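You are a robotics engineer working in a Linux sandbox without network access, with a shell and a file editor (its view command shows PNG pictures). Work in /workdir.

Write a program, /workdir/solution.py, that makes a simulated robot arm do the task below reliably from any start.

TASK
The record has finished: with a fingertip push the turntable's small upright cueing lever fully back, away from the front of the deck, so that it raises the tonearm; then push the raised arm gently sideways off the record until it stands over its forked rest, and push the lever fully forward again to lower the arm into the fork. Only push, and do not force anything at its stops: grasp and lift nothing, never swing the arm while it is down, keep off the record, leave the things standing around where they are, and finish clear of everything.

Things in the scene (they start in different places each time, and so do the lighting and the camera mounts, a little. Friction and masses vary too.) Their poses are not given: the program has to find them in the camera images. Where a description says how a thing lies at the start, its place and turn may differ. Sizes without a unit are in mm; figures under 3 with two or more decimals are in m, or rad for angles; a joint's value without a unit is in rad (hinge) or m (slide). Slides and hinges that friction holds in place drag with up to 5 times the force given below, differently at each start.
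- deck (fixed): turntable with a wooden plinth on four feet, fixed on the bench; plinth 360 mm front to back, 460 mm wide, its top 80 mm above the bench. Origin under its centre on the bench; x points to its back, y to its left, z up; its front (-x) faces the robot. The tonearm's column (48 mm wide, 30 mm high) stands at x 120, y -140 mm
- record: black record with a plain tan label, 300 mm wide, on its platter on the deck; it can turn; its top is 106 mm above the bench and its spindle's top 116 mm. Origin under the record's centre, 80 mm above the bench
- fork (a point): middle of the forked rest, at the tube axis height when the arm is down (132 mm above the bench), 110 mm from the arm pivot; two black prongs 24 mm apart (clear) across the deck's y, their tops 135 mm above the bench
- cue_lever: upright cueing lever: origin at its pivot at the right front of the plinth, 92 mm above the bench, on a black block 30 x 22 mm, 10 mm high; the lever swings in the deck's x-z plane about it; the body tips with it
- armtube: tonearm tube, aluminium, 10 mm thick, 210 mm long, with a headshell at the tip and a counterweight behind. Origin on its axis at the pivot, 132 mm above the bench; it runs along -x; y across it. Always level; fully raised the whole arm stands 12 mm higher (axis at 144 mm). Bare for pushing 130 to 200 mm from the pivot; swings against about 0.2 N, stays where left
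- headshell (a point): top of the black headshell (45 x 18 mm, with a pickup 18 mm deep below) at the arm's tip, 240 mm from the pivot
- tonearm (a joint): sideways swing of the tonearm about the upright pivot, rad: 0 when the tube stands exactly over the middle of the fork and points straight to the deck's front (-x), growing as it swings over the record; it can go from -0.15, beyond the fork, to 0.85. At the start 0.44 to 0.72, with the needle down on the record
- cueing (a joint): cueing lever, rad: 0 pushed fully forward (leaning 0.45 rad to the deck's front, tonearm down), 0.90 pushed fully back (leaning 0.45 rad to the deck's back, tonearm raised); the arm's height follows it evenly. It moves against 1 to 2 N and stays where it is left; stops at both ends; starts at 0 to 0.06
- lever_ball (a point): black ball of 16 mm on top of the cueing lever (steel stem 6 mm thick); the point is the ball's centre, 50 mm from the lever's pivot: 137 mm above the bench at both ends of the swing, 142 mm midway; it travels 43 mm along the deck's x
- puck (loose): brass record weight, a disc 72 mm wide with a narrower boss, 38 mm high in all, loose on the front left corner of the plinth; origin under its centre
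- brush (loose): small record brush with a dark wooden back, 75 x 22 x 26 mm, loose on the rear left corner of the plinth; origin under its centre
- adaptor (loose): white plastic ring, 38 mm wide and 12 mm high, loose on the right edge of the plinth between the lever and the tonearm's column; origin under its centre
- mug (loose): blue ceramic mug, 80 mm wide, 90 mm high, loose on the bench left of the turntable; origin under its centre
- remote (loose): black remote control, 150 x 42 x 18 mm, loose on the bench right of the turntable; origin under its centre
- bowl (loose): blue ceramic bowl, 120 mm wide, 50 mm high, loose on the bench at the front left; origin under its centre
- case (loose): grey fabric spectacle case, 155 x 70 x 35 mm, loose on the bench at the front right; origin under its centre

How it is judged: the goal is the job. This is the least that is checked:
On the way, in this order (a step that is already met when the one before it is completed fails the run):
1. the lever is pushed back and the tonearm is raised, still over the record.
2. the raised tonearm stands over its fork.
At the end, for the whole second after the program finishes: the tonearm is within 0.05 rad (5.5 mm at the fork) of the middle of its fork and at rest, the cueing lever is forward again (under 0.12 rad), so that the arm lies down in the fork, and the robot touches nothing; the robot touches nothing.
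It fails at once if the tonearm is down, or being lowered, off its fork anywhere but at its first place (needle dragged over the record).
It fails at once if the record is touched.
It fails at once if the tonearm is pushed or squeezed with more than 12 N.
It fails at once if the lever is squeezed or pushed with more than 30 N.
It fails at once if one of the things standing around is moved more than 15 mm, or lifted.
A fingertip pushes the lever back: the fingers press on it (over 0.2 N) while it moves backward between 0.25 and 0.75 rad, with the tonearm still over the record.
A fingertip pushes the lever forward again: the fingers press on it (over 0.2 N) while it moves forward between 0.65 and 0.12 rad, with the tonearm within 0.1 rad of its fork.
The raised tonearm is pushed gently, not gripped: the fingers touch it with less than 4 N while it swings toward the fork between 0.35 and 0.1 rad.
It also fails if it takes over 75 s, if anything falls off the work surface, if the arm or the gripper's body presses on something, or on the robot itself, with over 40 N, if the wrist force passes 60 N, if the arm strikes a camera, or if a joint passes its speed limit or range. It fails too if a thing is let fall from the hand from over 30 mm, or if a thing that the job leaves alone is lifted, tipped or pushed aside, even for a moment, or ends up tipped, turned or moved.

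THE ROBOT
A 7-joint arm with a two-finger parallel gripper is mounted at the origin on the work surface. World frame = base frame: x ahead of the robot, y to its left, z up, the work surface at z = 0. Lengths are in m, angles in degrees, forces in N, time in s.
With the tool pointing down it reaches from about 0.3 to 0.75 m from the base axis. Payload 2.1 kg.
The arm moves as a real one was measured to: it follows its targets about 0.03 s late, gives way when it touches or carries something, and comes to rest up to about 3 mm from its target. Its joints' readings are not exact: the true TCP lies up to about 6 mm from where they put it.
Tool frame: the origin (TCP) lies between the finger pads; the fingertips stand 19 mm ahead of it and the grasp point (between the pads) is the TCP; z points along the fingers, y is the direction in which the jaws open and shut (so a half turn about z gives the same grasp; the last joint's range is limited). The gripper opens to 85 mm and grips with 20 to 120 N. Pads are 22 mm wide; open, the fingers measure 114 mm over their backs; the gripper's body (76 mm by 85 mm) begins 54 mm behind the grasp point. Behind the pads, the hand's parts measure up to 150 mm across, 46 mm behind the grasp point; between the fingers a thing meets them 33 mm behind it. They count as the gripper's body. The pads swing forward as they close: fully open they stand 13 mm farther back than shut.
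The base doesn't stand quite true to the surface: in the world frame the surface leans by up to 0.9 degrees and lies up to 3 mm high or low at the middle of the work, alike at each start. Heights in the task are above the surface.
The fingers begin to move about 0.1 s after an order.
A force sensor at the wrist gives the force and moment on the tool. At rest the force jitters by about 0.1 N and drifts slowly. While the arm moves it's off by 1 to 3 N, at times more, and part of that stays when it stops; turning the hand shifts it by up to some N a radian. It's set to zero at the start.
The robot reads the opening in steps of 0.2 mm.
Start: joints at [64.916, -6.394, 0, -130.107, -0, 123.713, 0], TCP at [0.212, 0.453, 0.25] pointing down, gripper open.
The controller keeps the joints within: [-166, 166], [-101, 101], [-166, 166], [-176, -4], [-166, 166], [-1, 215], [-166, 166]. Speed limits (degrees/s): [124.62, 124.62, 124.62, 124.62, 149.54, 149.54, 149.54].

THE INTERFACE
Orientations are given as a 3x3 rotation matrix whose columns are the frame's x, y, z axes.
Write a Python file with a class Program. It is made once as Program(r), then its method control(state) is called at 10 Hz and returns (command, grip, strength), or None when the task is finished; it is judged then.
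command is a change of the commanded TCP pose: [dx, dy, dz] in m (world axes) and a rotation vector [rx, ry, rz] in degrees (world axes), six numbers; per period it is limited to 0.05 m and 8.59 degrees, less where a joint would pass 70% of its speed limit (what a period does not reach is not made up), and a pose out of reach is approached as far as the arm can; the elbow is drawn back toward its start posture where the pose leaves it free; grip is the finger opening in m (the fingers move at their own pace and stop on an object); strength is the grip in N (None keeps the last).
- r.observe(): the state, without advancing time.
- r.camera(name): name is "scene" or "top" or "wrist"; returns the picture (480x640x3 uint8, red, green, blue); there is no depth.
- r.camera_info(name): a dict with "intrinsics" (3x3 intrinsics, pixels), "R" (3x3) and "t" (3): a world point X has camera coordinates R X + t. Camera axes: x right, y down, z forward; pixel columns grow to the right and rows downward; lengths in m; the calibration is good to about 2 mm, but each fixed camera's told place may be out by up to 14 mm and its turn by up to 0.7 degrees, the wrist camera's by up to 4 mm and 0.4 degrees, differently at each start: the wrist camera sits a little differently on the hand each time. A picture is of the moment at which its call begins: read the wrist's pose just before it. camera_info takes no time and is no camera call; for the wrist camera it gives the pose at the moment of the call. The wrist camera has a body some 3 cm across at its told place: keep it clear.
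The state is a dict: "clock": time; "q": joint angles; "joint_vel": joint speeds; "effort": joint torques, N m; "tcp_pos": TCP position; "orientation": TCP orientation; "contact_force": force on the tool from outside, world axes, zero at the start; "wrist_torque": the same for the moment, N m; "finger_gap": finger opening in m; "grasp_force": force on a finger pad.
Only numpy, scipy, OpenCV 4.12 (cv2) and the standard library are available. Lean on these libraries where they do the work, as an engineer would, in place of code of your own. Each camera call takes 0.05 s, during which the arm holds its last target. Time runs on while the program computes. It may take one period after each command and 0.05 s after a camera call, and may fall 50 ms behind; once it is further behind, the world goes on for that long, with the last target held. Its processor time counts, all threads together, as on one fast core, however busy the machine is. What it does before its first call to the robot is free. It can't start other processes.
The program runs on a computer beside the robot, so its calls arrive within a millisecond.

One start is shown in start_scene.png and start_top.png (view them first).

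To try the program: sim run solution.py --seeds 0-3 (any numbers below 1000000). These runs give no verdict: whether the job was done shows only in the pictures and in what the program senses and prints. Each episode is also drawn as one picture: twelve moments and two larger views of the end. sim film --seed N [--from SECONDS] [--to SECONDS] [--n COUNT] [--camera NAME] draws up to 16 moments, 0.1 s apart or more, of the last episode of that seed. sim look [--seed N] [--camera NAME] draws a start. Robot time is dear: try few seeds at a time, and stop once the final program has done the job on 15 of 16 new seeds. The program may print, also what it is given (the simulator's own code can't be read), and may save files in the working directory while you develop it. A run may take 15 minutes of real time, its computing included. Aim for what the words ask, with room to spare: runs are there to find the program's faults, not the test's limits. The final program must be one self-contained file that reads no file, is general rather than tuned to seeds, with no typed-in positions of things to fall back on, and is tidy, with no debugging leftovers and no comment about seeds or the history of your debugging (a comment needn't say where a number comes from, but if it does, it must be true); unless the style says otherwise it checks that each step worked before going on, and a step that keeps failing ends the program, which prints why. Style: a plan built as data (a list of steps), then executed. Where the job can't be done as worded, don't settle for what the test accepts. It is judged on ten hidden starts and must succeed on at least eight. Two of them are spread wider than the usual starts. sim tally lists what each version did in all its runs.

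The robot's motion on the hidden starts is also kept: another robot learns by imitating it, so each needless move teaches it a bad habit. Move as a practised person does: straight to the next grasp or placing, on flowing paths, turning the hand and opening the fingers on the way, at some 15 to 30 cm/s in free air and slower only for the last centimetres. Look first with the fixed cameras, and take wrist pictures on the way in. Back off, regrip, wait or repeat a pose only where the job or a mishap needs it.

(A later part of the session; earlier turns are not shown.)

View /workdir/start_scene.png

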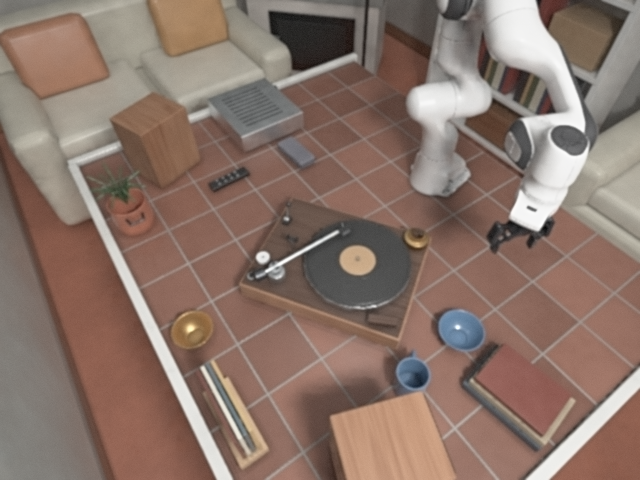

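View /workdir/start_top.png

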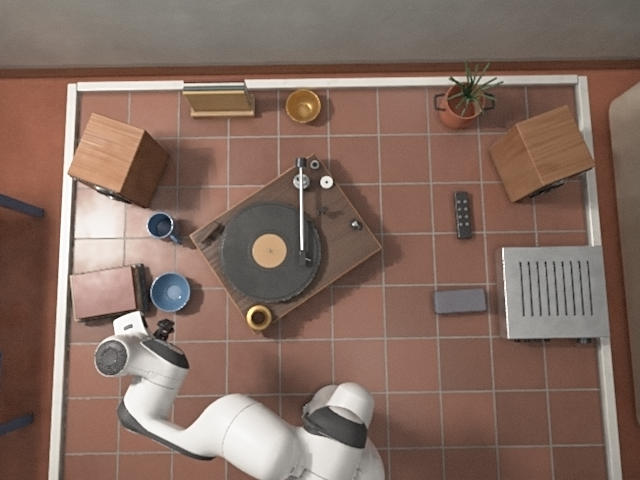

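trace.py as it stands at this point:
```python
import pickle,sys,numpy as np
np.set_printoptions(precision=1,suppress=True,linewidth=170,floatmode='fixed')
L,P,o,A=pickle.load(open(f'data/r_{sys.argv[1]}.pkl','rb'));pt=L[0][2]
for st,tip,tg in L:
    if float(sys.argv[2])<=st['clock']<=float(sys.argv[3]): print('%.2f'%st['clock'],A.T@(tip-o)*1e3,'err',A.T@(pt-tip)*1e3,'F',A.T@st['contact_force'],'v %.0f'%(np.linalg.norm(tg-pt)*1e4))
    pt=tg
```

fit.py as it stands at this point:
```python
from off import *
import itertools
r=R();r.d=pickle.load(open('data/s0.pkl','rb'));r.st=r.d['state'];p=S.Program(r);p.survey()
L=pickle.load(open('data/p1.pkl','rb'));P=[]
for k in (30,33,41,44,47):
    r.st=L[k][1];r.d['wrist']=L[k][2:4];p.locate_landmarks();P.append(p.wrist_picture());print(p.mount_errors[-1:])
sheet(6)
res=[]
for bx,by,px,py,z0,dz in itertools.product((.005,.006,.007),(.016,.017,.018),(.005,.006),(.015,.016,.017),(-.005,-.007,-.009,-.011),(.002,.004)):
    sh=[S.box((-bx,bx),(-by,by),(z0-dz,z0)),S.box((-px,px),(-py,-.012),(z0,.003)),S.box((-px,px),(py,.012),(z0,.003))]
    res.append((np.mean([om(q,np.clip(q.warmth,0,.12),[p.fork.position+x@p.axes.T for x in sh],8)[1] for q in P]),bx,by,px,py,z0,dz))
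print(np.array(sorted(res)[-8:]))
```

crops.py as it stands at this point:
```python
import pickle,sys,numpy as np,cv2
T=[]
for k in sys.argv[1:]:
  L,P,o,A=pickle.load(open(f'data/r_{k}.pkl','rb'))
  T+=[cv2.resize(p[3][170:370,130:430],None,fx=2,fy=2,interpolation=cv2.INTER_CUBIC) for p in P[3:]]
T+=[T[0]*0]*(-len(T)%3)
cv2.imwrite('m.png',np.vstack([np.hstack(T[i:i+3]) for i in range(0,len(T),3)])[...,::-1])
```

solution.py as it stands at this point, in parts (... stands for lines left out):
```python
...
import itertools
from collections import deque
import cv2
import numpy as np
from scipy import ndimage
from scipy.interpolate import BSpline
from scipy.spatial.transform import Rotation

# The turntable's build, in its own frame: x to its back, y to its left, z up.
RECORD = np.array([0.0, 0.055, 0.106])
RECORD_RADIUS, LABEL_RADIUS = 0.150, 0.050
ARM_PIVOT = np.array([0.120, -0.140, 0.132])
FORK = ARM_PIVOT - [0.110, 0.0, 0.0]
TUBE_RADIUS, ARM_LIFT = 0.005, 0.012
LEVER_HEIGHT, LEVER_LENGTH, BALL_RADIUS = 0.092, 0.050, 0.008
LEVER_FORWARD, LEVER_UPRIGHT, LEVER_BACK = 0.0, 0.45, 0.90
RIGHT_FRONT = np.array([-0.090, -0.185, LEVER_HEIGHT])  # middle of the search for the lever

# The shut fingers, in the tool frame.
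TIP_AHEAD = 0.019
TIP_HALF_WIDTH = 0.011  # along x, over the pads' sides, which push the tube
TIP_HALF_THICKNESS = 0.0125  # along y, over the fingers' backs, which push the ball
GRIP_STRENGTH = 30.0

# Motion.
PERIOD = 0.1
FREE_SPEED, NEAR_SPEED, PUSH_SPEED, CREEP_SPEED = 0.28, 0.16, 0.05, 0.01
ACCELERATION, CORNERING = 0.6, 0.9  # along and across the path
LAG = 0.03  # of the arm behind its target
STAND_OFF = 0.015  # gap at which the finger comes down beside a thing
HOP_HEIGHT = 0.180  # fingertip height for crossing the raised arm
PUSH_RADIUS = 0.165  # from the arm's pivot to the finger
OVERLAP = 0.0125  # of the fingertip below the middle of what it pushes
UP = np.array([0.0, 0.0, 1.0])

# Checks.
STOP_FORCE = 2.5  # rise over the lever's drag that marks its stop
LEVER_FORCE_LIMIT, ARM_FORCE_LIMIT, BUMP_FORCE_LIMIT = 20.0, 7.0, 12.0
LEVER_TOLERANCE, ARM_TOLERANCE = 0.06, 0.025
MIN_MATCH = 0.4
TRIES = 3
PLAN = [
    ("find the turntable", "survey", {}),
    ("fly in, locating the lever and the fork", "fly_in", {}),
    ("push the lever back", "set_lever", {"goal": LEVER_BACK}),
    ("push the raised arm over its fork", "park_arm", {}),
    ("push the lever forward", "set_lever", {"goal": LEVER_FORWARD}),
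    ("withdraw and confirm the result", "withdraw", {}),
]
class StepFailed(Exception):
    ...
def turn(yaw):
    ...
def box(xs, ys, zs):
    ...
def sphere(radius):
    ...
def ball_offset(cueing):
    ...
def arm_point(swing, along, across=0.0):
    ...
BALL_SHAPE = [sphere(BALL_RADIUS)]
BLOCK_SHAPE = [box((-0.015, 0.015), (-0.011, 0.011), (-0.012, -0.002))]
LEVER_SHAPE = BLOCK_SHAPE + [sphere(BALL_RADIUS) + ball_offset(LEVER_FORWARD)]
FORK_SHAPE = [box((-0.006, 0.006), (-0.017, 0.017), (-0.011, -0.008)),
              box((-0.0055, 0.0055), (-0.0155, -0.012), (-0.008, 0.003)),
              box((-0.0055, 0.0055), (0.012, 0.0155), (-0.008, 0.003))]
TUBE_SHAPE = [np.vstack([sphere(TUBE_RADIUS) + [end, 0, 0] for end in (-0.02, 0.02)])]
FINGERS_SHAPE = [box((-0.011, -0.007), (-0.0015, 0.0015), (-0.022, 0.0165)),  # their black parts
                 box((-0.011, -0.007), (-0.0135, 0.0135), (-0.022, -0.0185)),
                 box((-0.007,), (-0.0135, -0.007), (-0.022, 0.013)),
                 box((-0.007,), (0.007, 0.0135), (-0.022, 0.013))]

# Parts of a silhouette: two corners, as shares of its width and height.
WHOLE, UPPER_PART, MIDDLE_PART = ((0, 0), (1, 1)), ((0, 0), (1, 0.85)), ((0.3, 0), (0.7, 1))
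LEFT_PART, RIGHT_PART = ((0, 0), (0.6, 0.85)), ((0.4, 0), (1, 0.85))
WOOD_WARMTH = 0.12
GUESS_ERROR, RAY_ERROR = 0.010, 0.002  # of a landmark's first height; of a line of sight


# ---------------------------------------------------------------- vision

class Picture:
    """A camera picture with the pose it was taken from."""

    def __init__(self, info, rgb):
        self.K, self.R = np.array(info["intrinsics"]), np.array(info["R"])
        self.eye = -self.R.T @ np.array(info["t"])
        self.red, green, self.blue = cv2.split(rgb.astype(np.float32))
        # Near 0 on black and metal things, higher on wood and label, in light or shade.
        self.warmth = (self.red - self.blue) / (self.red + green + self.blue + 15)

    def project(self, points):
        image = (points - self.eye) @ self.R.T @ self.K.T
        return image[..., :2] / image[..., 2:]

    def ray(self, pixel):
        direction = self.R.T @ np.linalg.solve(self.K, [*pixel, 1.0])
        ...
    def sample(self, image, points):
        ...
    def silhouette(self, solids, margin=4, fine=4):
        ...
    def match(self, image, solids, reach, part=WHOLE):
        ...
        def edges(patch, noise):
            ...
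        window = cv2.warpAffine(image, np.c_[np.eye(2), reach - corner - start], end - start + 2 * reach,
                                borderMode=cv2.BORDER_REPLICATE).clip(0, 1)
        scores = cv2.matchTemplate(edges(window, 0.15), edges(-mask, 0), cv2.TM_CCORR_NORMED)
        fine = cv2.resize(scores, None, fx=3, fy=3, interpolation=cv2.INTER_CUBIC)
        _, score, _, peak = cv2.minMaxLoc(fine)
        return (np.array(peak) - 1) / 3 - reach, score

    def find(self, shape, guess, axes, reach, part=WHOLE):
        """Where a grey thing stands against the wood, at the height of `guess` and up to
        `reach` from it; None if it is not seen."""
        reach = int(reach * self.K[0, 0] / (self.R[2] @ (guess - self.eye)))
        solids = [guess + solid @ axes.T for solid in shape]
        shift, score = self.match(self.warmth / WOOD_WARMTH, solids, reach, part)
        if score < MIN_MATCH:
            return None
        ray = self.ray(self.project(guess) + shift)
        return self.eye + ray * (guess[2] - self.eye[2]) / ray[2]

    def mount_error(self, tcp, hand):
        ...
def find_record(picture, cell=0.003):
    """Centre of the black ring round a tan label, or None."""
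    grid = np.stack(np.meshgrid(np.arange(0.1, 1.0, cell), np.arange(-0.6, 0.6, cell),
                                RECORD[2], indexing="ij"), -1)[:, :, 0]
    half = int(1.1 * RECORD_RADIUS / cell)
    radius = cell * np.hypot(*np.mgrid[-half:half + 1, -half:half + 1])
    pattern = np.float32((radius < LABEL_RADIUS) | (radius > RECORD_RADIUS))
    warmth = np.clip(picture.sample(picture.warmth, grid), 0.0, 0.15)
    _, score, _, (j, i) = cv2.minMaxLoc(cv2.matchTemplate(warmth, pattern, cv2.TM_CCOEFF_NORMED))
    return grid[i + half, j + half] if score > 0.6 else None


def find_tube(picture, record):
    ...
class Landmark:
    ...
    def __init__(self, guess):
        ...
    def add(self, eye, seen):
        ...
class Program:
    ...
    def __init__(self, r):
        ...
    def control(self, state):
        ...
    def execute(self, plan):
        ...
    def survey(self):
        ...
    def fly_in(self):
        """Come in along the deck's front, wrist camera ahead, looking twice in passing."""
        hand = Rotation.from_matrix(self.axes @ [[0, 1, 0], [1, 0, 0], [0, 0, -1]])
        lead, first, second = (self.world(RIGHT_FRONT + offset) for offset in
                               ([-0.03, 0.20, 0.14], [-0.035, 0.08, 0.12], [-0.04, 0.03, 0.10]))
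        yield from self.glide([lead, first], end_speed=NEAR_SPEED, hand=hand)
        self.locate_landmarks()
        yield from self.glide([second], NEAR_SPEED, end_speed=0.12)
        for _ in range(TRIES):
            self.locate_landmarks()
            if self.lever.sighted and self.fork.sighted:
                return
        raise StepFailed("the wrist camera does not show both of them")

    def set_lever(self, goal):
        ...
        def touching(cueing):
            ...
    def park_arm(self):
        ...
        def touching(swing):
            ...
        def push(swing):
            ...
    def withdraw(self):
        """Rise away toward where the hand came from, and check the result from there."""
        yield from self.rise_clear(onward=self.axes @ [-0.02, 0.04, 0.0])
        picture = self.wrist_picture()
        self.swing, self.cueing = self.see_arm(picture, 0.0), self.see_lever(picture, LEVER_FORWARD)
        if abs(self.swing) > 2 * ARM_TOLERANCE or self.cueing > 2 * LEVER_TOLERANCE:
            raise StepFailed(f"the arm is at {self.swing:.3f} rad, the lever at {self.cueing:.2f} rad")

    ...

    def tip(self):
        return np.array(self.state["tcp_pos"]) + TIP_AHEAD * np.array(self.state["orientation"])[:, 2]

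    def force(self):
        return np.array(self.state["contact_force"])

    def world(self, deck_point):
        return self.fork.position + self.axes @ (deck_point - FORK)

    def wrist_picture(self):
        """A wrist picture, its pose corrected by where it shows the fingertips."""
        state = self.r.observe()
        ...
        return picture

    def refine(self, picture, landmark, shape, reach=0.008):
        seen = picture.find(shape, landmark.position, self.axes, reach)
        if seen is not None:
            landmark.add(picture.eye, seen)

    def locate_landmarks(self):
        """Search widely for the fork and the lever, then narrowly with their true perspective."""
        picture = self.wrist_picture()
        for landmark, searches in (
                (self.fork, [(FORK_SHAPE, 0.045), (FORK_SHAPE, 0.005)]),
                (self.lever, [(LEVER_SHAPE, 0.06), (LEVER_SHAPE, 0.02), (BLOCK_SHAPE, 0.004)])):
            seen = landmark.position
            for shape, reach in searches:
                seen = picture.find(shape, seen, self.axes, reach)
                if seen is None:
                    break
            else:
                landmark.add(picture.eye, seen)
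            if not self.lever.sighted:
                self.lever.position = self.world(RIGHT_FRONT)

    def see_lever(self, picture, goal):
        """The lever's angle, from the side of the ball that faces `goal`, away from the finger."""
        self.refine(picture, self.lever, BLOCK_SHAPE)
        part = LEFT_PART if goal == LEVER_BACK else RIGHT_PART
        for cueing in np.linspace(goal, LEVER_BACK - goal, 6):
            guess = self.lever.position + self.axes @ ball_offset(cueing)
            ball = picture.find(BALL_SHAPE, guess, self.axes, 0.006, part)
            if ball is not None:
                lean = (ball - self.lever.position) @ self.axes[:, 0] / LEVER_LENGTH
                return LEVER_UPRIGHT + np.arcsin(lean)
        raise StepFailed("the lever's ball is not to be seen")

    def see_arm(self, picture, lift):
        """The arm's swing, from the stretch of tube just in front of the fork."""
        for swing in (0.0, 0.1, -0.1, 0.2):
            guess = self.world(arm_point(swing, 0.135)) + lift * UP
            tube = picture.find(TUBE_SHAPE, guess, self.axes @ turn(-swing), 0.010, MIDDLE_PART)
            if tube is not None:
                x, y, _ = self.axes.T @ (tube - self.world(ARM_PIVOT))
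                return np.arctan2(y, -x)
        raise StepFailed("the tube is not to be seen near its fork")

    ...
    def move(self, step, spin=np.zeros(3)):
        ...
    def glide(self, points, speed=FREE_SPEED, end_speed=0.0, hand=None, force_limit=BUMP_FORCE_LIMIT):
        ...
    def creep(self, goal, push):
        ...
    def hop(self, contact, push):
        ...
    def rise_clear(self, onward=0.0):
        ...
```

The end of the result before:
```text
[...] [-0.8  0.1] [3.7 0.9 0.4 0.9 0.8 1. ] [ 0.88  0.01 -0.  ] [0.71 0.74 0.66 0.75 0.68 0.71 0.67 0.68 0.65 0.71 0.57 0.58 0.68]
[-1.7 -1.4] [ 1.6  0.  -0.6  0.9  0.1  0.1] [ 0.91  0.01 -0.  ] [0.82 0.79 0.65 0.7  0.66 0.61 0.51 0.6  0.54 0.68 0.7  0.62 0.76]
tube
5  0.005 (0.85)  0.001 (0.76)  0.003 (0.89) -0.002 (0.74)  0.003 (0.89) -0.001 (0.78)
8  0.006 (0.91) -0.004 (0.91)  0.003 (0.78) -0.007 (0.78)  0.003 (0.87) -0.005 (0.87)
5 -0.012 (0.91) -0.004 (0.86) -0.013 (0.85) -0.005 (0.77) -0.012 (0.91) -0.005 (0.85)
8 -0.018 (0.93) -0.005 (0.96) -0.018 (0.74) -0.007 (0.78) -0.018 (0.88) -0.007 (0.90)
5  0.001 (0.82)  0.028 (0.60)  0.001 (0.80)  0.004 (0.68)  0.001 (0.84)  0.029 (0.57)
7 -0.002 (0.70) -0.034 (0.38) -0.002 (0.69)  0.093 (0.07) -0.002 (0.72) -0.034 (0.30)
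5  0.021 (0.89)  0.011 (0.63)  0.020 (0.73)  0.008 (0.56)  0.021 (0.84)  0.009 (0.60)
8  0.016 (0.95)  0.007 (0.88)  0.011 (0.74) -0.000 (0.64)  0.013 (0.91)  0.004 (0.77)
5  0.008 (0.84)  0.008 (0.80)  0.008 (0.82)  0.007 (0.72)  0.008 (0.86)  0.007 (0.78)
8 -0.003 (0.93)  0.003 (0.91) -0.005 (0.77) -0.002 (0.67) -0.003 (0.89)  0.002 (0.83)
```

```bash
cd /workdir; python3 - <<'E'
s=open('solution.py').read()
def rep(a,b):
    global s
    assert a in s,a
    s=s.replace(a,b)
def sub(a,b,new):
    global s
    i=s.index(a);j=s.index(b,i);s=s[:i]+new+s[j:]
sub("        self.red, green, self.blue","    def project",'''        self.rgb = rgb.astype(np.float32)
        self.red, _, self.blue = cv2.split(self.rgb)
        self.redness = (self.red - self.blue) / 40  # near 0 on black things, near 1 on wood

    def dullness(self):
        """Near 0 on bright metal, near 1 on wood; thin dark streaks of glare are closed up."""
        rgb = cv2.morphologyEx(self.rgb, cv2.MORPH_CLOSE, np.ones((9, 1)))
        return (np.clip(warmth(rgb), 0, 1) + np.clip((200 - rgb[..., 2]) / 120, 0, 1)) / 2

''')
rep('class Picture:','''def warmth(rgb):
    """Near 0 on grey things and 1 or more on wood and label, in light or shade."""
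    red, green, blue = cv2.split(rgb)
    return 8 * (red - blue) / (red + green + blue + 15)


class Picture:''')
rep("WOOD_WARMTH = 0.12\n","")
rep("axes, reach, part=WHOLE):","axes, reach, part=WHOLE, shiny=False):")
rep('''Where a grey thing stands against the wood, at the height of `guess` and up to
        `reach` from it;''','''Where a black (or shiny) thing stands against the wood, at the height of `guess`
        and up to `reach` from it;''')
rep("self.match(self.warmth / WOOD_WARMTH,","self.match(self.dullness() if shiny else self.redness,")
rep("    warmth = np.clip(picture.sample(picture.warmth, grid), 0.0, 0.15)","    plan = np.clip(picture.sample(warmth(picture.rgb), grid), 0.0, 1.2)")
rep("matchTemplate(warmth,","matchTemplate(plan,")
rep("just in front of the fork","just behind the fork")
rep("arm_point(swing, 0.135)","arm_point(swing, 0.092)")
rep("            tube = picture.find(TUBE_SHAPE, guess, self.axes @ turn(-swing), 0.010, MIDDLE_PART)","            axes = self.axes @ turn(-swing)\n            tube = picture.find(TUBE_SHAPE, guess, axes, 0.015, MIDDLE_PART, shiny=True)")
rep("(0.0, 0.1, -0.1, 0.2)","(0.0, 0.2, 0.4, 0.6)")
rep("not to be seen near its fork","not to be seen")
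rep('''            if self.lever.sighted and self.fork.sighted:
''','''            if self.lever.sighted and self.fork.sighted:
                self.align_deck(picture)
''')
rep("        self.locate_landmarks()\n        yield","        self.locate_landmarks(self.wrist_picture())\n        yield")
rep("            self.locate_landmarks()\n","            picture = self.wrist_picture()\n            self.locate_landmarks(picture)\n")
rep("def locate_landmarks(self):","def locate_landmarks(self, picture):")
rep('''perspective."""
        picture = self.wrist_picture()
''','''perspective."""
''')
rep("    def see_lever(",'''    def align_deck(self, picture):
        """Correct the deck's yaw by the light wooden rim along the plinth's right edge."""
        slopes, offsets = np.arange(-0.08, 0.081, 0.004), np.arange(-0.008, 0.008, 0.0005)
        slope, offset, x = np.meshgrid(slopes, offsets, np.linspace(-0.17, 0.01, 40), indexing="ij")
        along = np.stack([x, RIGHT_EDGE[1] + offset + slope * x, np.full_like(x, RIGHT_EDGE[2])], -1)
        rim = self.world(along)
        inside = rim + 0.003 * self.axes[:, 1]
        step = picture.sample(picture.redness, rim) - picture.sample(picture.redness, inside)
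        scores = step.mean(-1).max(-1)
        if scores.max() > 0.25:
            correction = slopes[scores.argmax()]
            self.axes = self.axes @ turn(correction)
            self.swing += correction  # the tube keeps the direction it was seen in

    def see_lever(''')
rep("self.fork.position + self.axes @ (deck_point - FORK)","self.fork.position + (deck_points - FORK) @ self.axes.T")
rep("def world(self, deck_point)","def world(self, deck_points)")
rep("RECORD_RADIUS, LABEL","RIGHT_EDGE = np.array([0.0, -0.230, 0.080])\nRECORD_RADIUS, LABEL")
rep("OVERLAP = 0.0125","OVERLAP = 0.013")
rep("TIP_HALF_THICKNESS = 0.0125","TIP_HALF_THICKNESS = 0.012")
open('solution.py','w').write(s)
s=open('logger.txt').read()
rep("locate_landmarks(s):","locate_landmarks(s,p):");rep("locate_landmarks();","locate_landmarks(p);")
rep("    def refine(s,*a): super().refine(*a); s.say('rf',s.origin,s.deck(s.lever.position))\n","    def align_deck(s,p): a=s.swing; super().align_deck(p); s.say('dyaw %.3f'%(s.swing-a))\n")
open('logger.txt','w').write(s)
E
cat solution.py logger.txt > dev.py; python3 - <<'E'
import dev,glob,pickle,time
class R:
    def observe(s): return s.p[1]
    def camera_info(s,n): return s.p[2]
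    def camera(s,n): return s.p[3]
for f in sorted(glob.glob('data/r_0*')):
    P=pickle.load(open(f,'rb'))[1];r=R();r.p=P[0];p=dev.Program(r);p.survey();print(f)
    def W(i): r.p=P[i];return p.wrist_picture()
    p.locate_landmarks(W(1));t=time.process_time();p.locate_landmarks(W(2));p.align_deck(W(2));print(time.process_time()-t);p.see_lever(W(4),.9);p.refine(W(5),p.fork,dev.FORK_SHAPE);p.see_arm(W(6),.012)
E
```

```text
data/r_0.03459.pkl
0.00 lm [ 0.5563 -0.0004 -0.    ] [ -76.4 -204.1   92. ] [array([-0.0031,  0.0001,  0.0014])] [0.61, 0.75, 0.75, 0.58, 0.77, 0.69]
0.00 lm [ 0.5531 -0.0004  0.0049] [ -74.4 -202.8   92. ] [array([-0.0031,  0.0001,  0.0014])] [0.67, 0.74, 0.73, 0.75, 0.76, 0.68]
0.00 dyaw 0.016 [0.67]
0.03452618399999996
0.00 lever 0.882 [-368.8  575.5   88.4] [0. 0. 0.] [0.62, 0.57, 0.76]
0.00 arm 0.007 (was 0.50) [-422.1  374.7  223.2] [0.5, 0.7, 0.53, 0.9]
data/r_0.04111.pkl
0.00 lm [ 0.5722 -0.1508 -0.    ] [ -78.9 -201.3   92. ] [array([-0.0023, -0.0043,  0.0012])] [0.73, 0.73, 0.73, 0.67, 0.78, 0.78]
0.00 lm [ 0.5674 -0.1499  0.0065] [ -75.7 -199.7   91.2] [array([-0.0024, -0.0043,  0.0012])] [0.75, 0.7, 0.7, 0.67, 0.69, 0.67]
0.00 dyaw -0.012 [0.75]
0.03300069299999997
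0.00 lever 0.881 [-522.1  598.6   87.7] [0. 0. 0.] [0.69, 0.62, 0.79]
0.00 arm 0.006 (was 0.64) [-575.6  398.   222.8] [0.6, 0.71, 0.58, 0.92]
data/r_0.04692.pkl
0.00 lm [0.5333 0.0679 0.    ] [ -76.4 -201.8   92. ] [array([ 0.001 , -0.0014, -0.0004])] [0.67, 0.73, 0.75, 0.63, 0.75, 0.72]
0.00 lm [0.5322 0.0675 0.0013] [ -76.5 -201.    95.1] [array([ 0.001 , -0.0014, -0.0004])] [0.7, 0.74, 0.73, 0.7, 0.71, 0.68]
0.00 dyaw 0.004 [0.7]
0.03265446500000002
0.00 lever 0.901 [-161.1  652.4   91.2] [0. 0. 0.] [0.63, 0.57, 0.74]
0.00 arm 0.014 (was 0.72) [-214.7  452.1  227.5] [0.44, 0.75, 0.48, 0.82]
data/r_0.05345.pkl
0.00 lm [ 0.5235 -0.022   0.    ] [ -74.8 -205.    92. ] [array([-0.0015, -0.001 ,  0.0007])] [0.65, 0.72, 0.72, 0.61, 0.74, 0.71]
0.00 lm [ 0.5204 -0.0229  0.0042] [ -73.3 -203.6   94.2] [array([-0.0015, -0.001 ,  0.0007])] [0.76, 0.69, 0.69, 0.74, 0.76, 0.7]
0.00 dyaw 0.036 [0.76]
0.03257173300000016
0.00 lever 0.887 [-182.3  713.4   87.9] [0. 0. 0.] [0.71, 0.64, 0.73]
0.00 arm 0.022 (was 0.50) [-237.   513.3  226.1] [0.59, 0.75, 0.62, 0.84]
data/r_0.06450.pkl
0.00 lm [0.5158 0.138  0.    ] [ -75.8 -201.2   92. ] [array([-0.0008, -0.0026,  0.0005])] [0.61, 0.81, 0.8, 0.63, 0.81, 0.71]
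0.00 lm [0.515  0.1372 0.0013] [ -75.3 -200.7   93.4] [array([-0.0008, -0.0026,  0.0005])] [0.67, 0.8, 0.79, 0.79, 0.79, 0.69]
0.00 dyaw 0.000 [0.67]
0.032943115999999995
0.00 lever 0.905 [-14.3 632.7  91.7] [0. 0. 0.] [0.61, 0.59, 0.83]
0.00 arm 0.018 (was 0.56) [-67.9 432.  229.6] [0.52, 0.68, 0.58, 0.83]
```

```bash
cd /workdir; sim run dev.py --seeds 4,30,36,28 | tee out.txt; cat > final.py <<'E'
import re,pickle,numpy as np,cv2,solution as S
T=[]
for sd,k in re.findall(r'seed (\d+): .*?log (\S+)',open('out.txt').read(),re.S):
  L,P,o,A=pickle.load(open(f'data/r_{k}.pkl','rb'));n,st,c,im=P[-1];q=S.Picture(c,im);q.eye+=st['orientation']@q.mount_error(st['tcp_pos'],st['orientation'])
  f=o+A@S.FORK;c0=q.project(f)-[25,40];t=cv2.warpAffine(im,np.c_[np.eye(2)*5,-5*c0],(250,400),flags=cv2.INTER_CUBIC)
  def line(a,b,col): cv2.line(t,*[tuple(np.int32(np.round((q.project(f+A@p)-c0)*5)).tolist()) for p in(a,b)],col)
  for y in(-.012,.012): line([-.012,y,.003],[-.004,y,.003],(0,255,0))
  for y in(-1,1): line([.006,y*.0047,y*.0018],[.02,y*.0047,y*.0018],(255,0,0))
  cv2.putText(t,sd,(5,25),0,.8,(255,255,0),2)
  c0=q.project(o+A@[-.083,-.2,.11])-[38,66]
  T.append(np.hstack([t,cv2.warpAffine(im,np.c_[np.eye(2)*3,-3*c0],(230,400),flags=cv2.INTER_CUBIC)]))
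  Z=np.array([A.T@(l[1]-o) for l in L]);m=np.hypot(Z[:,0],Z[:,1]-.055)<.165;print(sd,'lowest tip over record',Z[m,2].min().round(4),'q7',min(l[0]['q'][6] for l in L).round(),'q4',min(l[0]['q'][3] for l in L).round())
T+=[T[0]*0]*(-len(T)%4)
cv2.imwrite('m.png',np.vstack([np.hstack(T[i:i+4]) for i in range(0,len(T),4)])[...,::-1])
E
python3 final.py; python3 trace.py 0.04692 2.6 13
```

View /workdir/m.png

```text
seed 4: ran (14.28 s, 0.08 s of it while the program computed)
  peaks (forces smoothed over 0.04 s; joint_speed as a share of its limit): {'wrist_N': 6.71, 'joint_speed': 0.38}
  printed:
    2.43 lm [ 0.5333  0.0679 -0.    ] [ -76.4 -201.8   92. ] [array([ 0.001 , -0.0014, -0.0004])] [0.67, 0.73, 0.75, 0.63, 0.75, 0.72]
    2.78 lm [0.5322 0.0675 0.0013] [ -76.5 -201.    95.1] [array([ 0.001 , -0.0014, -0.0004])] [0.7, 0.74, 0.74, 0.7, 0.71, 0.68]
    2.78 dyaw 0.004 []
    4.78 lever 0.909 [-21.9   1.3  -6.5] [-5.2 -0.5  3.9] [0.69, 0.55, 0.6, 0.53, 0.74]
    9.28 arm 0.013 (was 0.72) [ -44.8 -123.8  131.6] [0.44, 0.72, 0.46, 0.67]
    11.98 lever -0.022 [21.7  1.  -7.6] [ 5.5 -1.2 -1.1] [0.69, 0.67, 0.6, 0.51, 0.74]
    12.93 arm 0.011 (was 0.01) [ -92.3 -160.7  217.2] [0.64, 0.84]
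    12.93 lever 0.005 [ 5.2 40.7 81.8] [ 0.1 -0.4  0.2] [0.68, 0.77]
    Done: tonearm at 0.011 rad, lever at 0.005 rad.
    log 0.04692 yaw 0.25
seed 30: ran (10.8 s, 0.05 s of it while the program computed)
  peaks (forces smoothed over 0.04 s; joint_speed as a share of its limit): {'wrist_N': 4.48, 'joint_speed': 0.48}
  printed:
    2.40 lm [0.4834 0.0855 0.    ] [ -77.8 -200.9   92. ] [array([-0.002 , -0.0011,  0.0009])] [0.66, 0.7, 0.69, 0.68, 0.67, 0.73]
    2.75 lm [0.4813 0.0835 0.0032] [ -77.  -199.7   95.6] [array([-0.0021, -0.0011,  0.001 ])] [0.69, 0.65, 0.65, 0.71, 0.71, 0.68]
    2.75 dyaw -0.016 []
    4.85 lever 0.896 [-20.3   0.8  -8. ] [-4.9  0.4  0.8] [0.69, 0.55, 0.58, 0.52, 0.78]
    Stopped: could not push the raised arm over its fork: the tube is not to be seen.
    log 0.04027 yaw 0.63
seed 36: ran (13.5 s)
  peaks (forces smoothed over 0.04 s; joint_speed as a share of its limit): {'wrist_N': 5.02, 'joint_speed': 0.28}
  printed:
    2.55 lm [ 0.5367 -0.0724  0.    ] [ -77.6 -201.6   92. ] [array([ 0.0004,  0.0003, -0.0002])] [0.72, 0.75, 0.74, 0.61, 0.78, 0.69]
    2.90 lm [ 0.5337 -0.0721  0.0044] [ -75.5 -200.5   91.4] [array([ 0.0003,  0.0003, -0.0001])] [0.76, 0.72, 0.71, 0.7, 0.72, 0.65]
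    2.90 dyaw -0.012 []
    4.80 lever 0.879 [-21.2   1.5  -8.3] [-4.3 -0.   2.6] [0.76, 0.65, 0.69, 0.59, 0.82]
    8.50 arm 0.012 (was 0.52) [ -44.9 -123.8  131.1] [0.57, 0.7, 0.64, 0.76]
    11.20 lever -0.024 [21.1  1.4 -7.6] [ 4.6 -0.5 -1.3] [0.74, 0.64, 0.68, 0.54, 0.68]
    12.15 arm -0.003 (was 0.01) [ -91.5 -162.1  217.3] [0.72, 0.91]
    12.15 lever -0.009 [ 5.4 40.  81.7] [-0.1  0.1 -0.2] [0.69, 0.73]
    Done: tonearm at -0.003 rad, lever at -0.009 rad.
    log 0.00466 yaw -0.34
seed 28: ran (13.0 s)
  peaks (forces smoothed over 0.04 s; joint_speed as a share of its limit): {'wrist_N': 6.05, 'joint_speed': 0.31}
  printed:
    2.15 lm [ 0.63    0.0907 -0.    ] [ -77.5 -199.9   92. ] [array([ 0.0018, -0.0035, -0.0006])] [0.65, 0.71, 0.75, 0.62, 0.76, 0.67]
    2.50 lm [0.6275 0.0911 0.0036] [ -76.3 -198.9   92.6] [array([ 0.0018, -0.0035, -0.0006])] [0.74, 0.73, 0.72, 0.73, 0.74, 0.68]
    2.50 dyaw -0.024 []
    4.70 lever 0.889 [-20.3   0.4  -8. ] [-5.5 -0.4  2.9] [0.74, 0.68, 0.63, 0.54, 0.77]
    8.10 arm 0.015 (was 0.47) [ -44.9 -123.9  131.1] [0.6, 0.72, 0.6, 0.77]
    10.70 lever -0.017 [21.5  1.3 -8. ] [ 4.6 -0.4 -0.7] [0.71, 0.63, 0.63, 0.51, 0.71]
    11.65 arm 0.007 (was 0.01) [ -91.  -160.4  217.8] [0.68, 0.84]
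    11.65 lever -0.005 [ 5.9 40.8 80.6] [0.1 0.2 0.5] [0.67, 0.82]
    Done: tonearm at 0.007 rad, lever at -0.005 rad.
    log 0.05644 yaw -0.32
seed 4 drawn, picture: /workdir/pics/film_19_4.png
seed 28 drawn, picture: /workdir/pics/film_19_28.png
seed 30 drawn, picture: /workdir/pics/film_19_30.png
seed 36 drawn, picture: /workdir/pics/film_19_36.png
4 run
4 lowest tip over record 0.1264 q7 -124.0 q4 -151.0
30 lowest tip over record 0.129 q7 -148.0 q4 -154.0
36 lowest tip over record 0.1272 q7 -102.0 q4 -154.0
28 lowest tip over record 0.1275 q7 -84.0 q4 -146.0
2.68 [-141.5 -131.1  200.7] err [ 0.2 -7.9 -3.9] F [0.8 0.9 1.6] v 172
2.78 [-145.0 -151.1  191.5] err [ 1.5 -3.0 -2.6] F [-0.7 -1.6  0.1] v 195
2.93 [-144.2 -162.6  184.4] err [ 1.2 -9.4 -3.2] F [0.6 3.8 1.4] v 162
3.03 [-141.7 -179.8  179.4] err [ 3.6 -7.1 -2.5] F [-0.4  0.2 -0.7] v 126
3.13 [-137.6 -195.7  172.3] err [ 3.4 -0.2 -3.5] F [ 0.4 -1.1  1.4] v 169
3.23 [-133.5 -198.9  160.1] err [ 1.0 -1.0 -7.6] F [ 1.6 -0.5  0.8] v 179
3.33 [-132.1 -198.6  141.5] err [ 0.6 -1.4 -6.8] F [ 1.5 -0.8  0.6] v 117
3.43 [-130.3 -199.0  124.9] err [ 3.4 -1.0 -1.0] F [ 1.0 -1.4 -1.2] v 59
3.53 [-124.2 -198.8  119.1] err [ 2.8 -1.2  2.6] F [ 0.2  0.2 -1.5] v 49
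3.68 [-117.7 -199.0  122.3] err [ 1.2 -1.1 -1.2] F [-0.5 -0.4 -0.5] v 50
3.78 [-116.2 -199.2  122.8] err [ 4.2 -0.9  0.1] F [-5.8  1.4  5.5] v 50
3.88 [-111.0 -199.1  125.6] err [ 3.6 -1.0 -0.7] F [-3.2  0.3  1.4] v 50
3.98 [-105.4 -199.1  127.7] err [ 2.7 -0.9 -1.1] F [-2.9 -0.1  3.3] v 50
4.08 [-100.6 -199.2  128.9] err [ 2.8 -0.9 -1.1] F [-2.4  0.2  2.2] v 50
4.18 [ -95.8 -199.2  129.6] err [ 2.8 -0.9 -1.0] F [-2.3 -0.8  2.3] v 50
4.28 [ -90.7 -199.3  129.9] err [ 2.7 -0.8 -1.1] F [-1.4 -0.3  1.2] v 50
4.38 [ -85.6 -199.3  129.8] err [ 2.6 -0.8 -1.3] F [-1.6 -0.1  1.9] v 50
4.48 [ -80.6 -199.4  129.1] err [ 2.6 -0.7 -1.3] F [-1.5 -0.1  1.5] v 36
4.58 [ -76.3 -199.4  128.1] err [ 1.8 -0.7 -0.9] F [-0.9  0.2  1.0] v 10
4.68 [ -75.4 -199.5  127.9] err [ 2.0 -0.6 -0.7] F [-3.2  0.3  2.4] v 10
4.78 [ -75.3 -199.3  127.9] err [ 2.8 -0.8 -0.6] F [-5.2 -0.5  3.9] v 39
4.93 [ -75.6 -199.4  128.1] err [-0.4 -0.6  0.8] F [-1.7  0.2  0.5] v 99
5.03 [ -76.0 -200.0  132.0] err [-3.5 -0.1  6.1] F [ 0.9 -0.0 -2.0] v 136
5.13 [ -78.2 -199.9  145.3] err [-2.3 -0.1  6.4] F [ 1.0  0.4 -1.0] v 104
5.23 [ -79.2 -197.8  161.0] err [0.5 1.1 0.4] F [ 0.2 -1.4  0.3] v 154
5.33 [ -75.2 -189.5  169.2] err [ 2.6  4.8 -0.2] F [-0.5 -2.4  0.6] v 216
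5.43 [ -65.4 -171.9  172.1] err [2.4 5.9 1.9] F [-0.7 -1.3 -1.2] v 270
5.53 [ -52.9 -147.9  175.2] err [2.1 5.8 1.7] F [ 0.5 -1.0 -1.4] v 281
5.63 [ -40.3 -121.6  178.1] err [2.3 4.4 0.0] F [ 1.3 -0.2  0.5] v 281
5.73 [-28.6 -96.4 179.3] err [ 3.4  4.1 -1.1] F [ 1.2 -1.4  1.4] v 281
5.83 [-16.3 -72.2 178.2] err [ 3.9  4.9 -0.9] F [-0.3 -1.8  0.3] v 274
5.93 [ -3.6 -47.7 175.7] err [ 3.6  4.7 -0.9] F [ 0.1 -1.2 -0.6] v 223
6.03 [  7.1 -25.2 172.0] err [ 2.9  1.7 -1.6] F [ 0.8 -0.6 -0.2] v 162
6.13 [ 14.4 -10.1 166.3] err [ 2.4 -0.3 -2.7] F [ 0.9  0.6 -0.3] v 105
6.23 [ 18.3  -3.7 158.0] err [ 1.0 -1.7 -3.2] F [0.3 0.5 0.2] v 128
6.33 [ 19.0  -4.0 147.0] err [-0.2 -2.0 -5.1] F [-0.1  0.1  0.7] v 116
6.43 [ 16.7  -7.0 134.0] err [-1.1 -2.5 -2.6] F [ 0.0  0.0 -1.3] v 59
6.53 [ 13.2 -11.5 126.4] err [-1.2 -2.0  2.9] F [ 0.7 -0.3 -1.7] v 49
6.68 [ 11.9 -15.6 129.9] err [-3.3 -1.4  0.4] F [ 0.9 -0.2  0.3] v 49
6.78 [  7.9 -17.8 131.4] err [-2.7 -2.7 -0.6] F [ 0.6  0.2 -0.4] v 49
6.88 [  3.5 -22.1 131.0] err [-1.8 -2.0 -0.0] F [ 1.6  0.5 -0.0] v 49
6.98 [  0.5 -25.5 131.1] err [-2.2 -2.2 -0.1] F [2.2 0.0 0.1] v 49
7.08 [ -2.3 -28.9 131.3] err [-2.6 -2.5 -0.3] F [ 1.9  0.2 -0.4] v 49
7.18 [ -5.4 -32.9 131.3] err [-2.7 -2.2 -0.3] F [ 2.1 -0.3 -0.0] v 49
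7.28 [ -8.7 -36.9 131.2] err [-2.5 -2.1 -0.2] F [ 2.3 -0.1  0.2] v 49
7.38 [-11.6 -40.6 131.3] err [-2.5 -2.4 -0.3] F [ 1.7 -0.1 -0.0] v 49
7.48 [-14.5 -44.5 131.3] err [-2.5 -2.6 -0.3] F [ 1.5 -0.0  0.3] v 49
7.58 [-17.2 -48.6 131.3] err [-2.5 -2.5 -0.3] F [1.5 0.1 0.0] v 49
7.68 [-19.8 -52.8 131.3] err [-2.5 -2.6 -0.3] F [2.1 0.2 0.2] v 49
7.78 [-22.3 -57.0 131.3] err [-2.4 -2.7 -0.3] F [2.0 0.0 0.2] v 49
7.88 [-24.7 -61.3 131.3] err [-2.4 -2.8 -0.3] F [3.0 0.1 0.4] v 49
7.98 [-26.9 -65.7 131.3] err [-2.3 -2.8 -0.3] F [ 1.9  1.0 -0.1] v 49
8.08 [-29.0 -70.1 131.3] err [-2.3 -2.8 -0.3] F [ 1.6  0.1 -0.3] v 49
8.18 [-31.0 -74.6 131.3] err [-2.2 -2.9 -0.3] F [ 1.7 -0.2 -0.1] v 49
8.28 [-32.8 -79.2 131.3] err [-2.2 -2.9 -0.3] F [2.0 0.7 0.5] v 49
8.38 [-34.6 -83.9 131.3] err [-2.1 -2.9 -0.3] F [ 1.2  0.6 -0.0] v 49
8.48 [-36.1 -88.6 131.3] err [-2.0 -3.0 -0.3] F [1.1 0.9 0.4] v 49
8.58 [-37.6 -93.3 131.3] err [-1.8 -3.0 -0.3] F [ 1.1  0.2 -0.2] v 49
8.68 [-39.1 -98.0 131.3] err [-1.5 -3.1 -0.3] F [ 1.8  0.5 -0.0] v 49
8.78 [ -40.6 -102.7  131.4] err [-1.0 -3.3 -0.4] F [1.9 0.9 0.4] v 49
8.88 [ -42.1 -107.3  131.5] err [-0.5 -3.4 -0.5] F [1.6 0.8 0.3] v 49
8.98 [ -43.2 -112.1  131.8] err [-0.3 -3.5 -0.8] F [ 1.8  0.8 -0.4] v 49
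9.08 [ -44.0 -117.0  131.7] err [-0.4 -3.5 -0.7] F [1.4 0.6 0.7] v 36
9.18 [ -44.6 -121.5  131.5] err [-0.4 -2.5 -0.5] F [1.0 0.9 0.5] v 10
9.28 [ -44.8 -123.8  131.6] err [-0.2 -1.2 -0.6] F [ 1.5  0.1 -0.1] v 41
9.43 [ -43.9 -122.7  132.0] err [1.4 0.5 0.8] F [-0.2 -0.2 -0.5] v 105
9.53 [ -40.2 -120.1  136.3] err [0.0 0.5 6.2] F [ 0.4 -0.6 -1.1] v 159
9.63 [ -37.1 -118.1  150.2] err [-2.5 -1.1  8.2] F [ 1.9  0.2 -1.0] v 135
9.73 [ -37.0 -120.3  169.1] err [-1.1 -4.6  1.4] F [0.2 0.3 1.8] v 170
9.83 [ -36.1 -131.0  180.2] err [ 1.8 -8.6 -2.2] F [0.4 1.1 1.1] v 234
9.93 [ -31.9 -152.9  182.1] err [ 3.5 -9.3 -2.1] F [ 0.2 -0.7  0.7] v 221
10.03 [ -26.0 -178.6  178.2] err [ 3.0 -4.6 -2.0] F [-0.6 -1.7 -0.0] v 162
10.13 [ -21.9 -195.2  169.6] err [ 2.2 -0.7 -3.0] F [ 0.6 -1.7  0.6] v 166
10.23 [ -19.9 -200.5  156.6] err [ 1.5 -0.1 -5.8] F [1.1 0.3 0.9] v 187
10.33 [ -19.3 -200.4  138.7] err [-0.2 -0.2 -6.6] F [ 0.3 -0.7  0.0] v 125
10.43 [ -22.2 -199.5  120.7] err [-1.7 -1.2 -0.3] F [ 0.7  0.7 -1.5] v 61
10.53 [ -27.2 -200.6  113.9] err [-2.1 -0.0  3.9] F [ 0.2 -0.5 -2.0] v 51
10.68 [ -31.0 -201.6  119.6] err [-3.1  0.8  0.1] F [ 0.7 -0.7  0.9] v 51
10.78 [ -35.1 -200.8  122.0] err [-3.6 -0.1 -0.1] F [ 2.3 -1.7  0.3] v 51
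10.88 [ -39.2 -200.8  124.3] err [-4.2 -0.1 -0.1] F [ 2.0 -0.7  1.1] v 51
10.98 [ -44.0 -200.8  126.3] err [-4.2 -0.1 -0.4] F [ 2.9 -0.3  1.1] v 51
11.08 [ -49.1 -200.7  128.0] err [-4.0 -0.2 -0.7] F [ 2.2 -0.5  1.7] v 51
11.18 [ -54.5 -200.7  129.1] err [-3.7 -0.3 -0.9] F [ 1.8 -1.4  1.0] v 51
11.28 [ -59.7 -200.6  129.6] err [-3.6 -0.3 -1.2] F [ 1.7 -0.9  1.6] v 51
11.38 [ -64.9 -200.6  129.5] err [-3.5 -0.3 -1.4] F [1.2 0.1 1.3] v 51
11.48 [ -70.2 -200.5  128.6] err [-3.3 -0.4 -1.2] F [ 2.4 -0.5  0.5] v 38
11.58 [ -74.8 -200.4  127.8] err [-2.5 -0.5 -0.9] F [ 1.5 -0.8 -0.3] v 10
11.68 [ -76.6 -200.5  127.3] err [-1.7 -0.4 -0.4] F [ 2.2 -0.6  0.0] v 10
11.78 [ -76.7 -200.4  127.3] err [-2.6 -0.5 -0.4] F [ 2.9 -1.0 -0.1] v 10
11.88 [ -76.8 -200.4  127.3] err [-3.5 -0.5 -0.4] F [ 3.9 -1.1 -0.5] v 10
11.98 [ -77.0 -200.4  127.3] err [-4.3 -0.5 -0.4] F [ 5.5 -1.2 -1.1] v 35
12.13 [ -76.6 -200.4  127.6] err [-1.4 -0.5  0.7] F [ 2.6 -1.5 -1.7] v 89
12.23 [ -75.2 -200.0  130.6] err [ 0.8 -0.9  5.8] F [-0.2 -0.0 -2.2] v 143
12.33 [ -71.4 -200.4  143.1] err [-1.9 -0.5  7.5] F [ 1.1 -0.3 -0.5] v 171
12.43 [ -71.5 -199.0  161.9] err [-3.4  1.3  5.4] F [ 0.3 -1.6 -0.4] v 218
12.53 [ -75.7 -192.2  181.1] err [-4.3  4.8  4.8] F [ 0.6 -2.8 -0.5] v 188
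12.63 [ -81.6 -179.9  198.5] err [-3.9  3.5  1.6] F [ 0.9 -0.4  0.9] v 134
12.73 [ -87.3 -168.6  210.0] err [-2.5  0.6 -0.4] F [0.1 0.9 0.6] v 80
12.83 [ -90.9 -162.6  215.4] err [-1.5 -0.1 -0.3] F [ 0.6 -0.1  0.0] v 27
12.93 [ -92.3 -160.7  217.2] err [-1.0 -0.2 -0.3] F [ 0.1 -0.4  0.2] v 0
```

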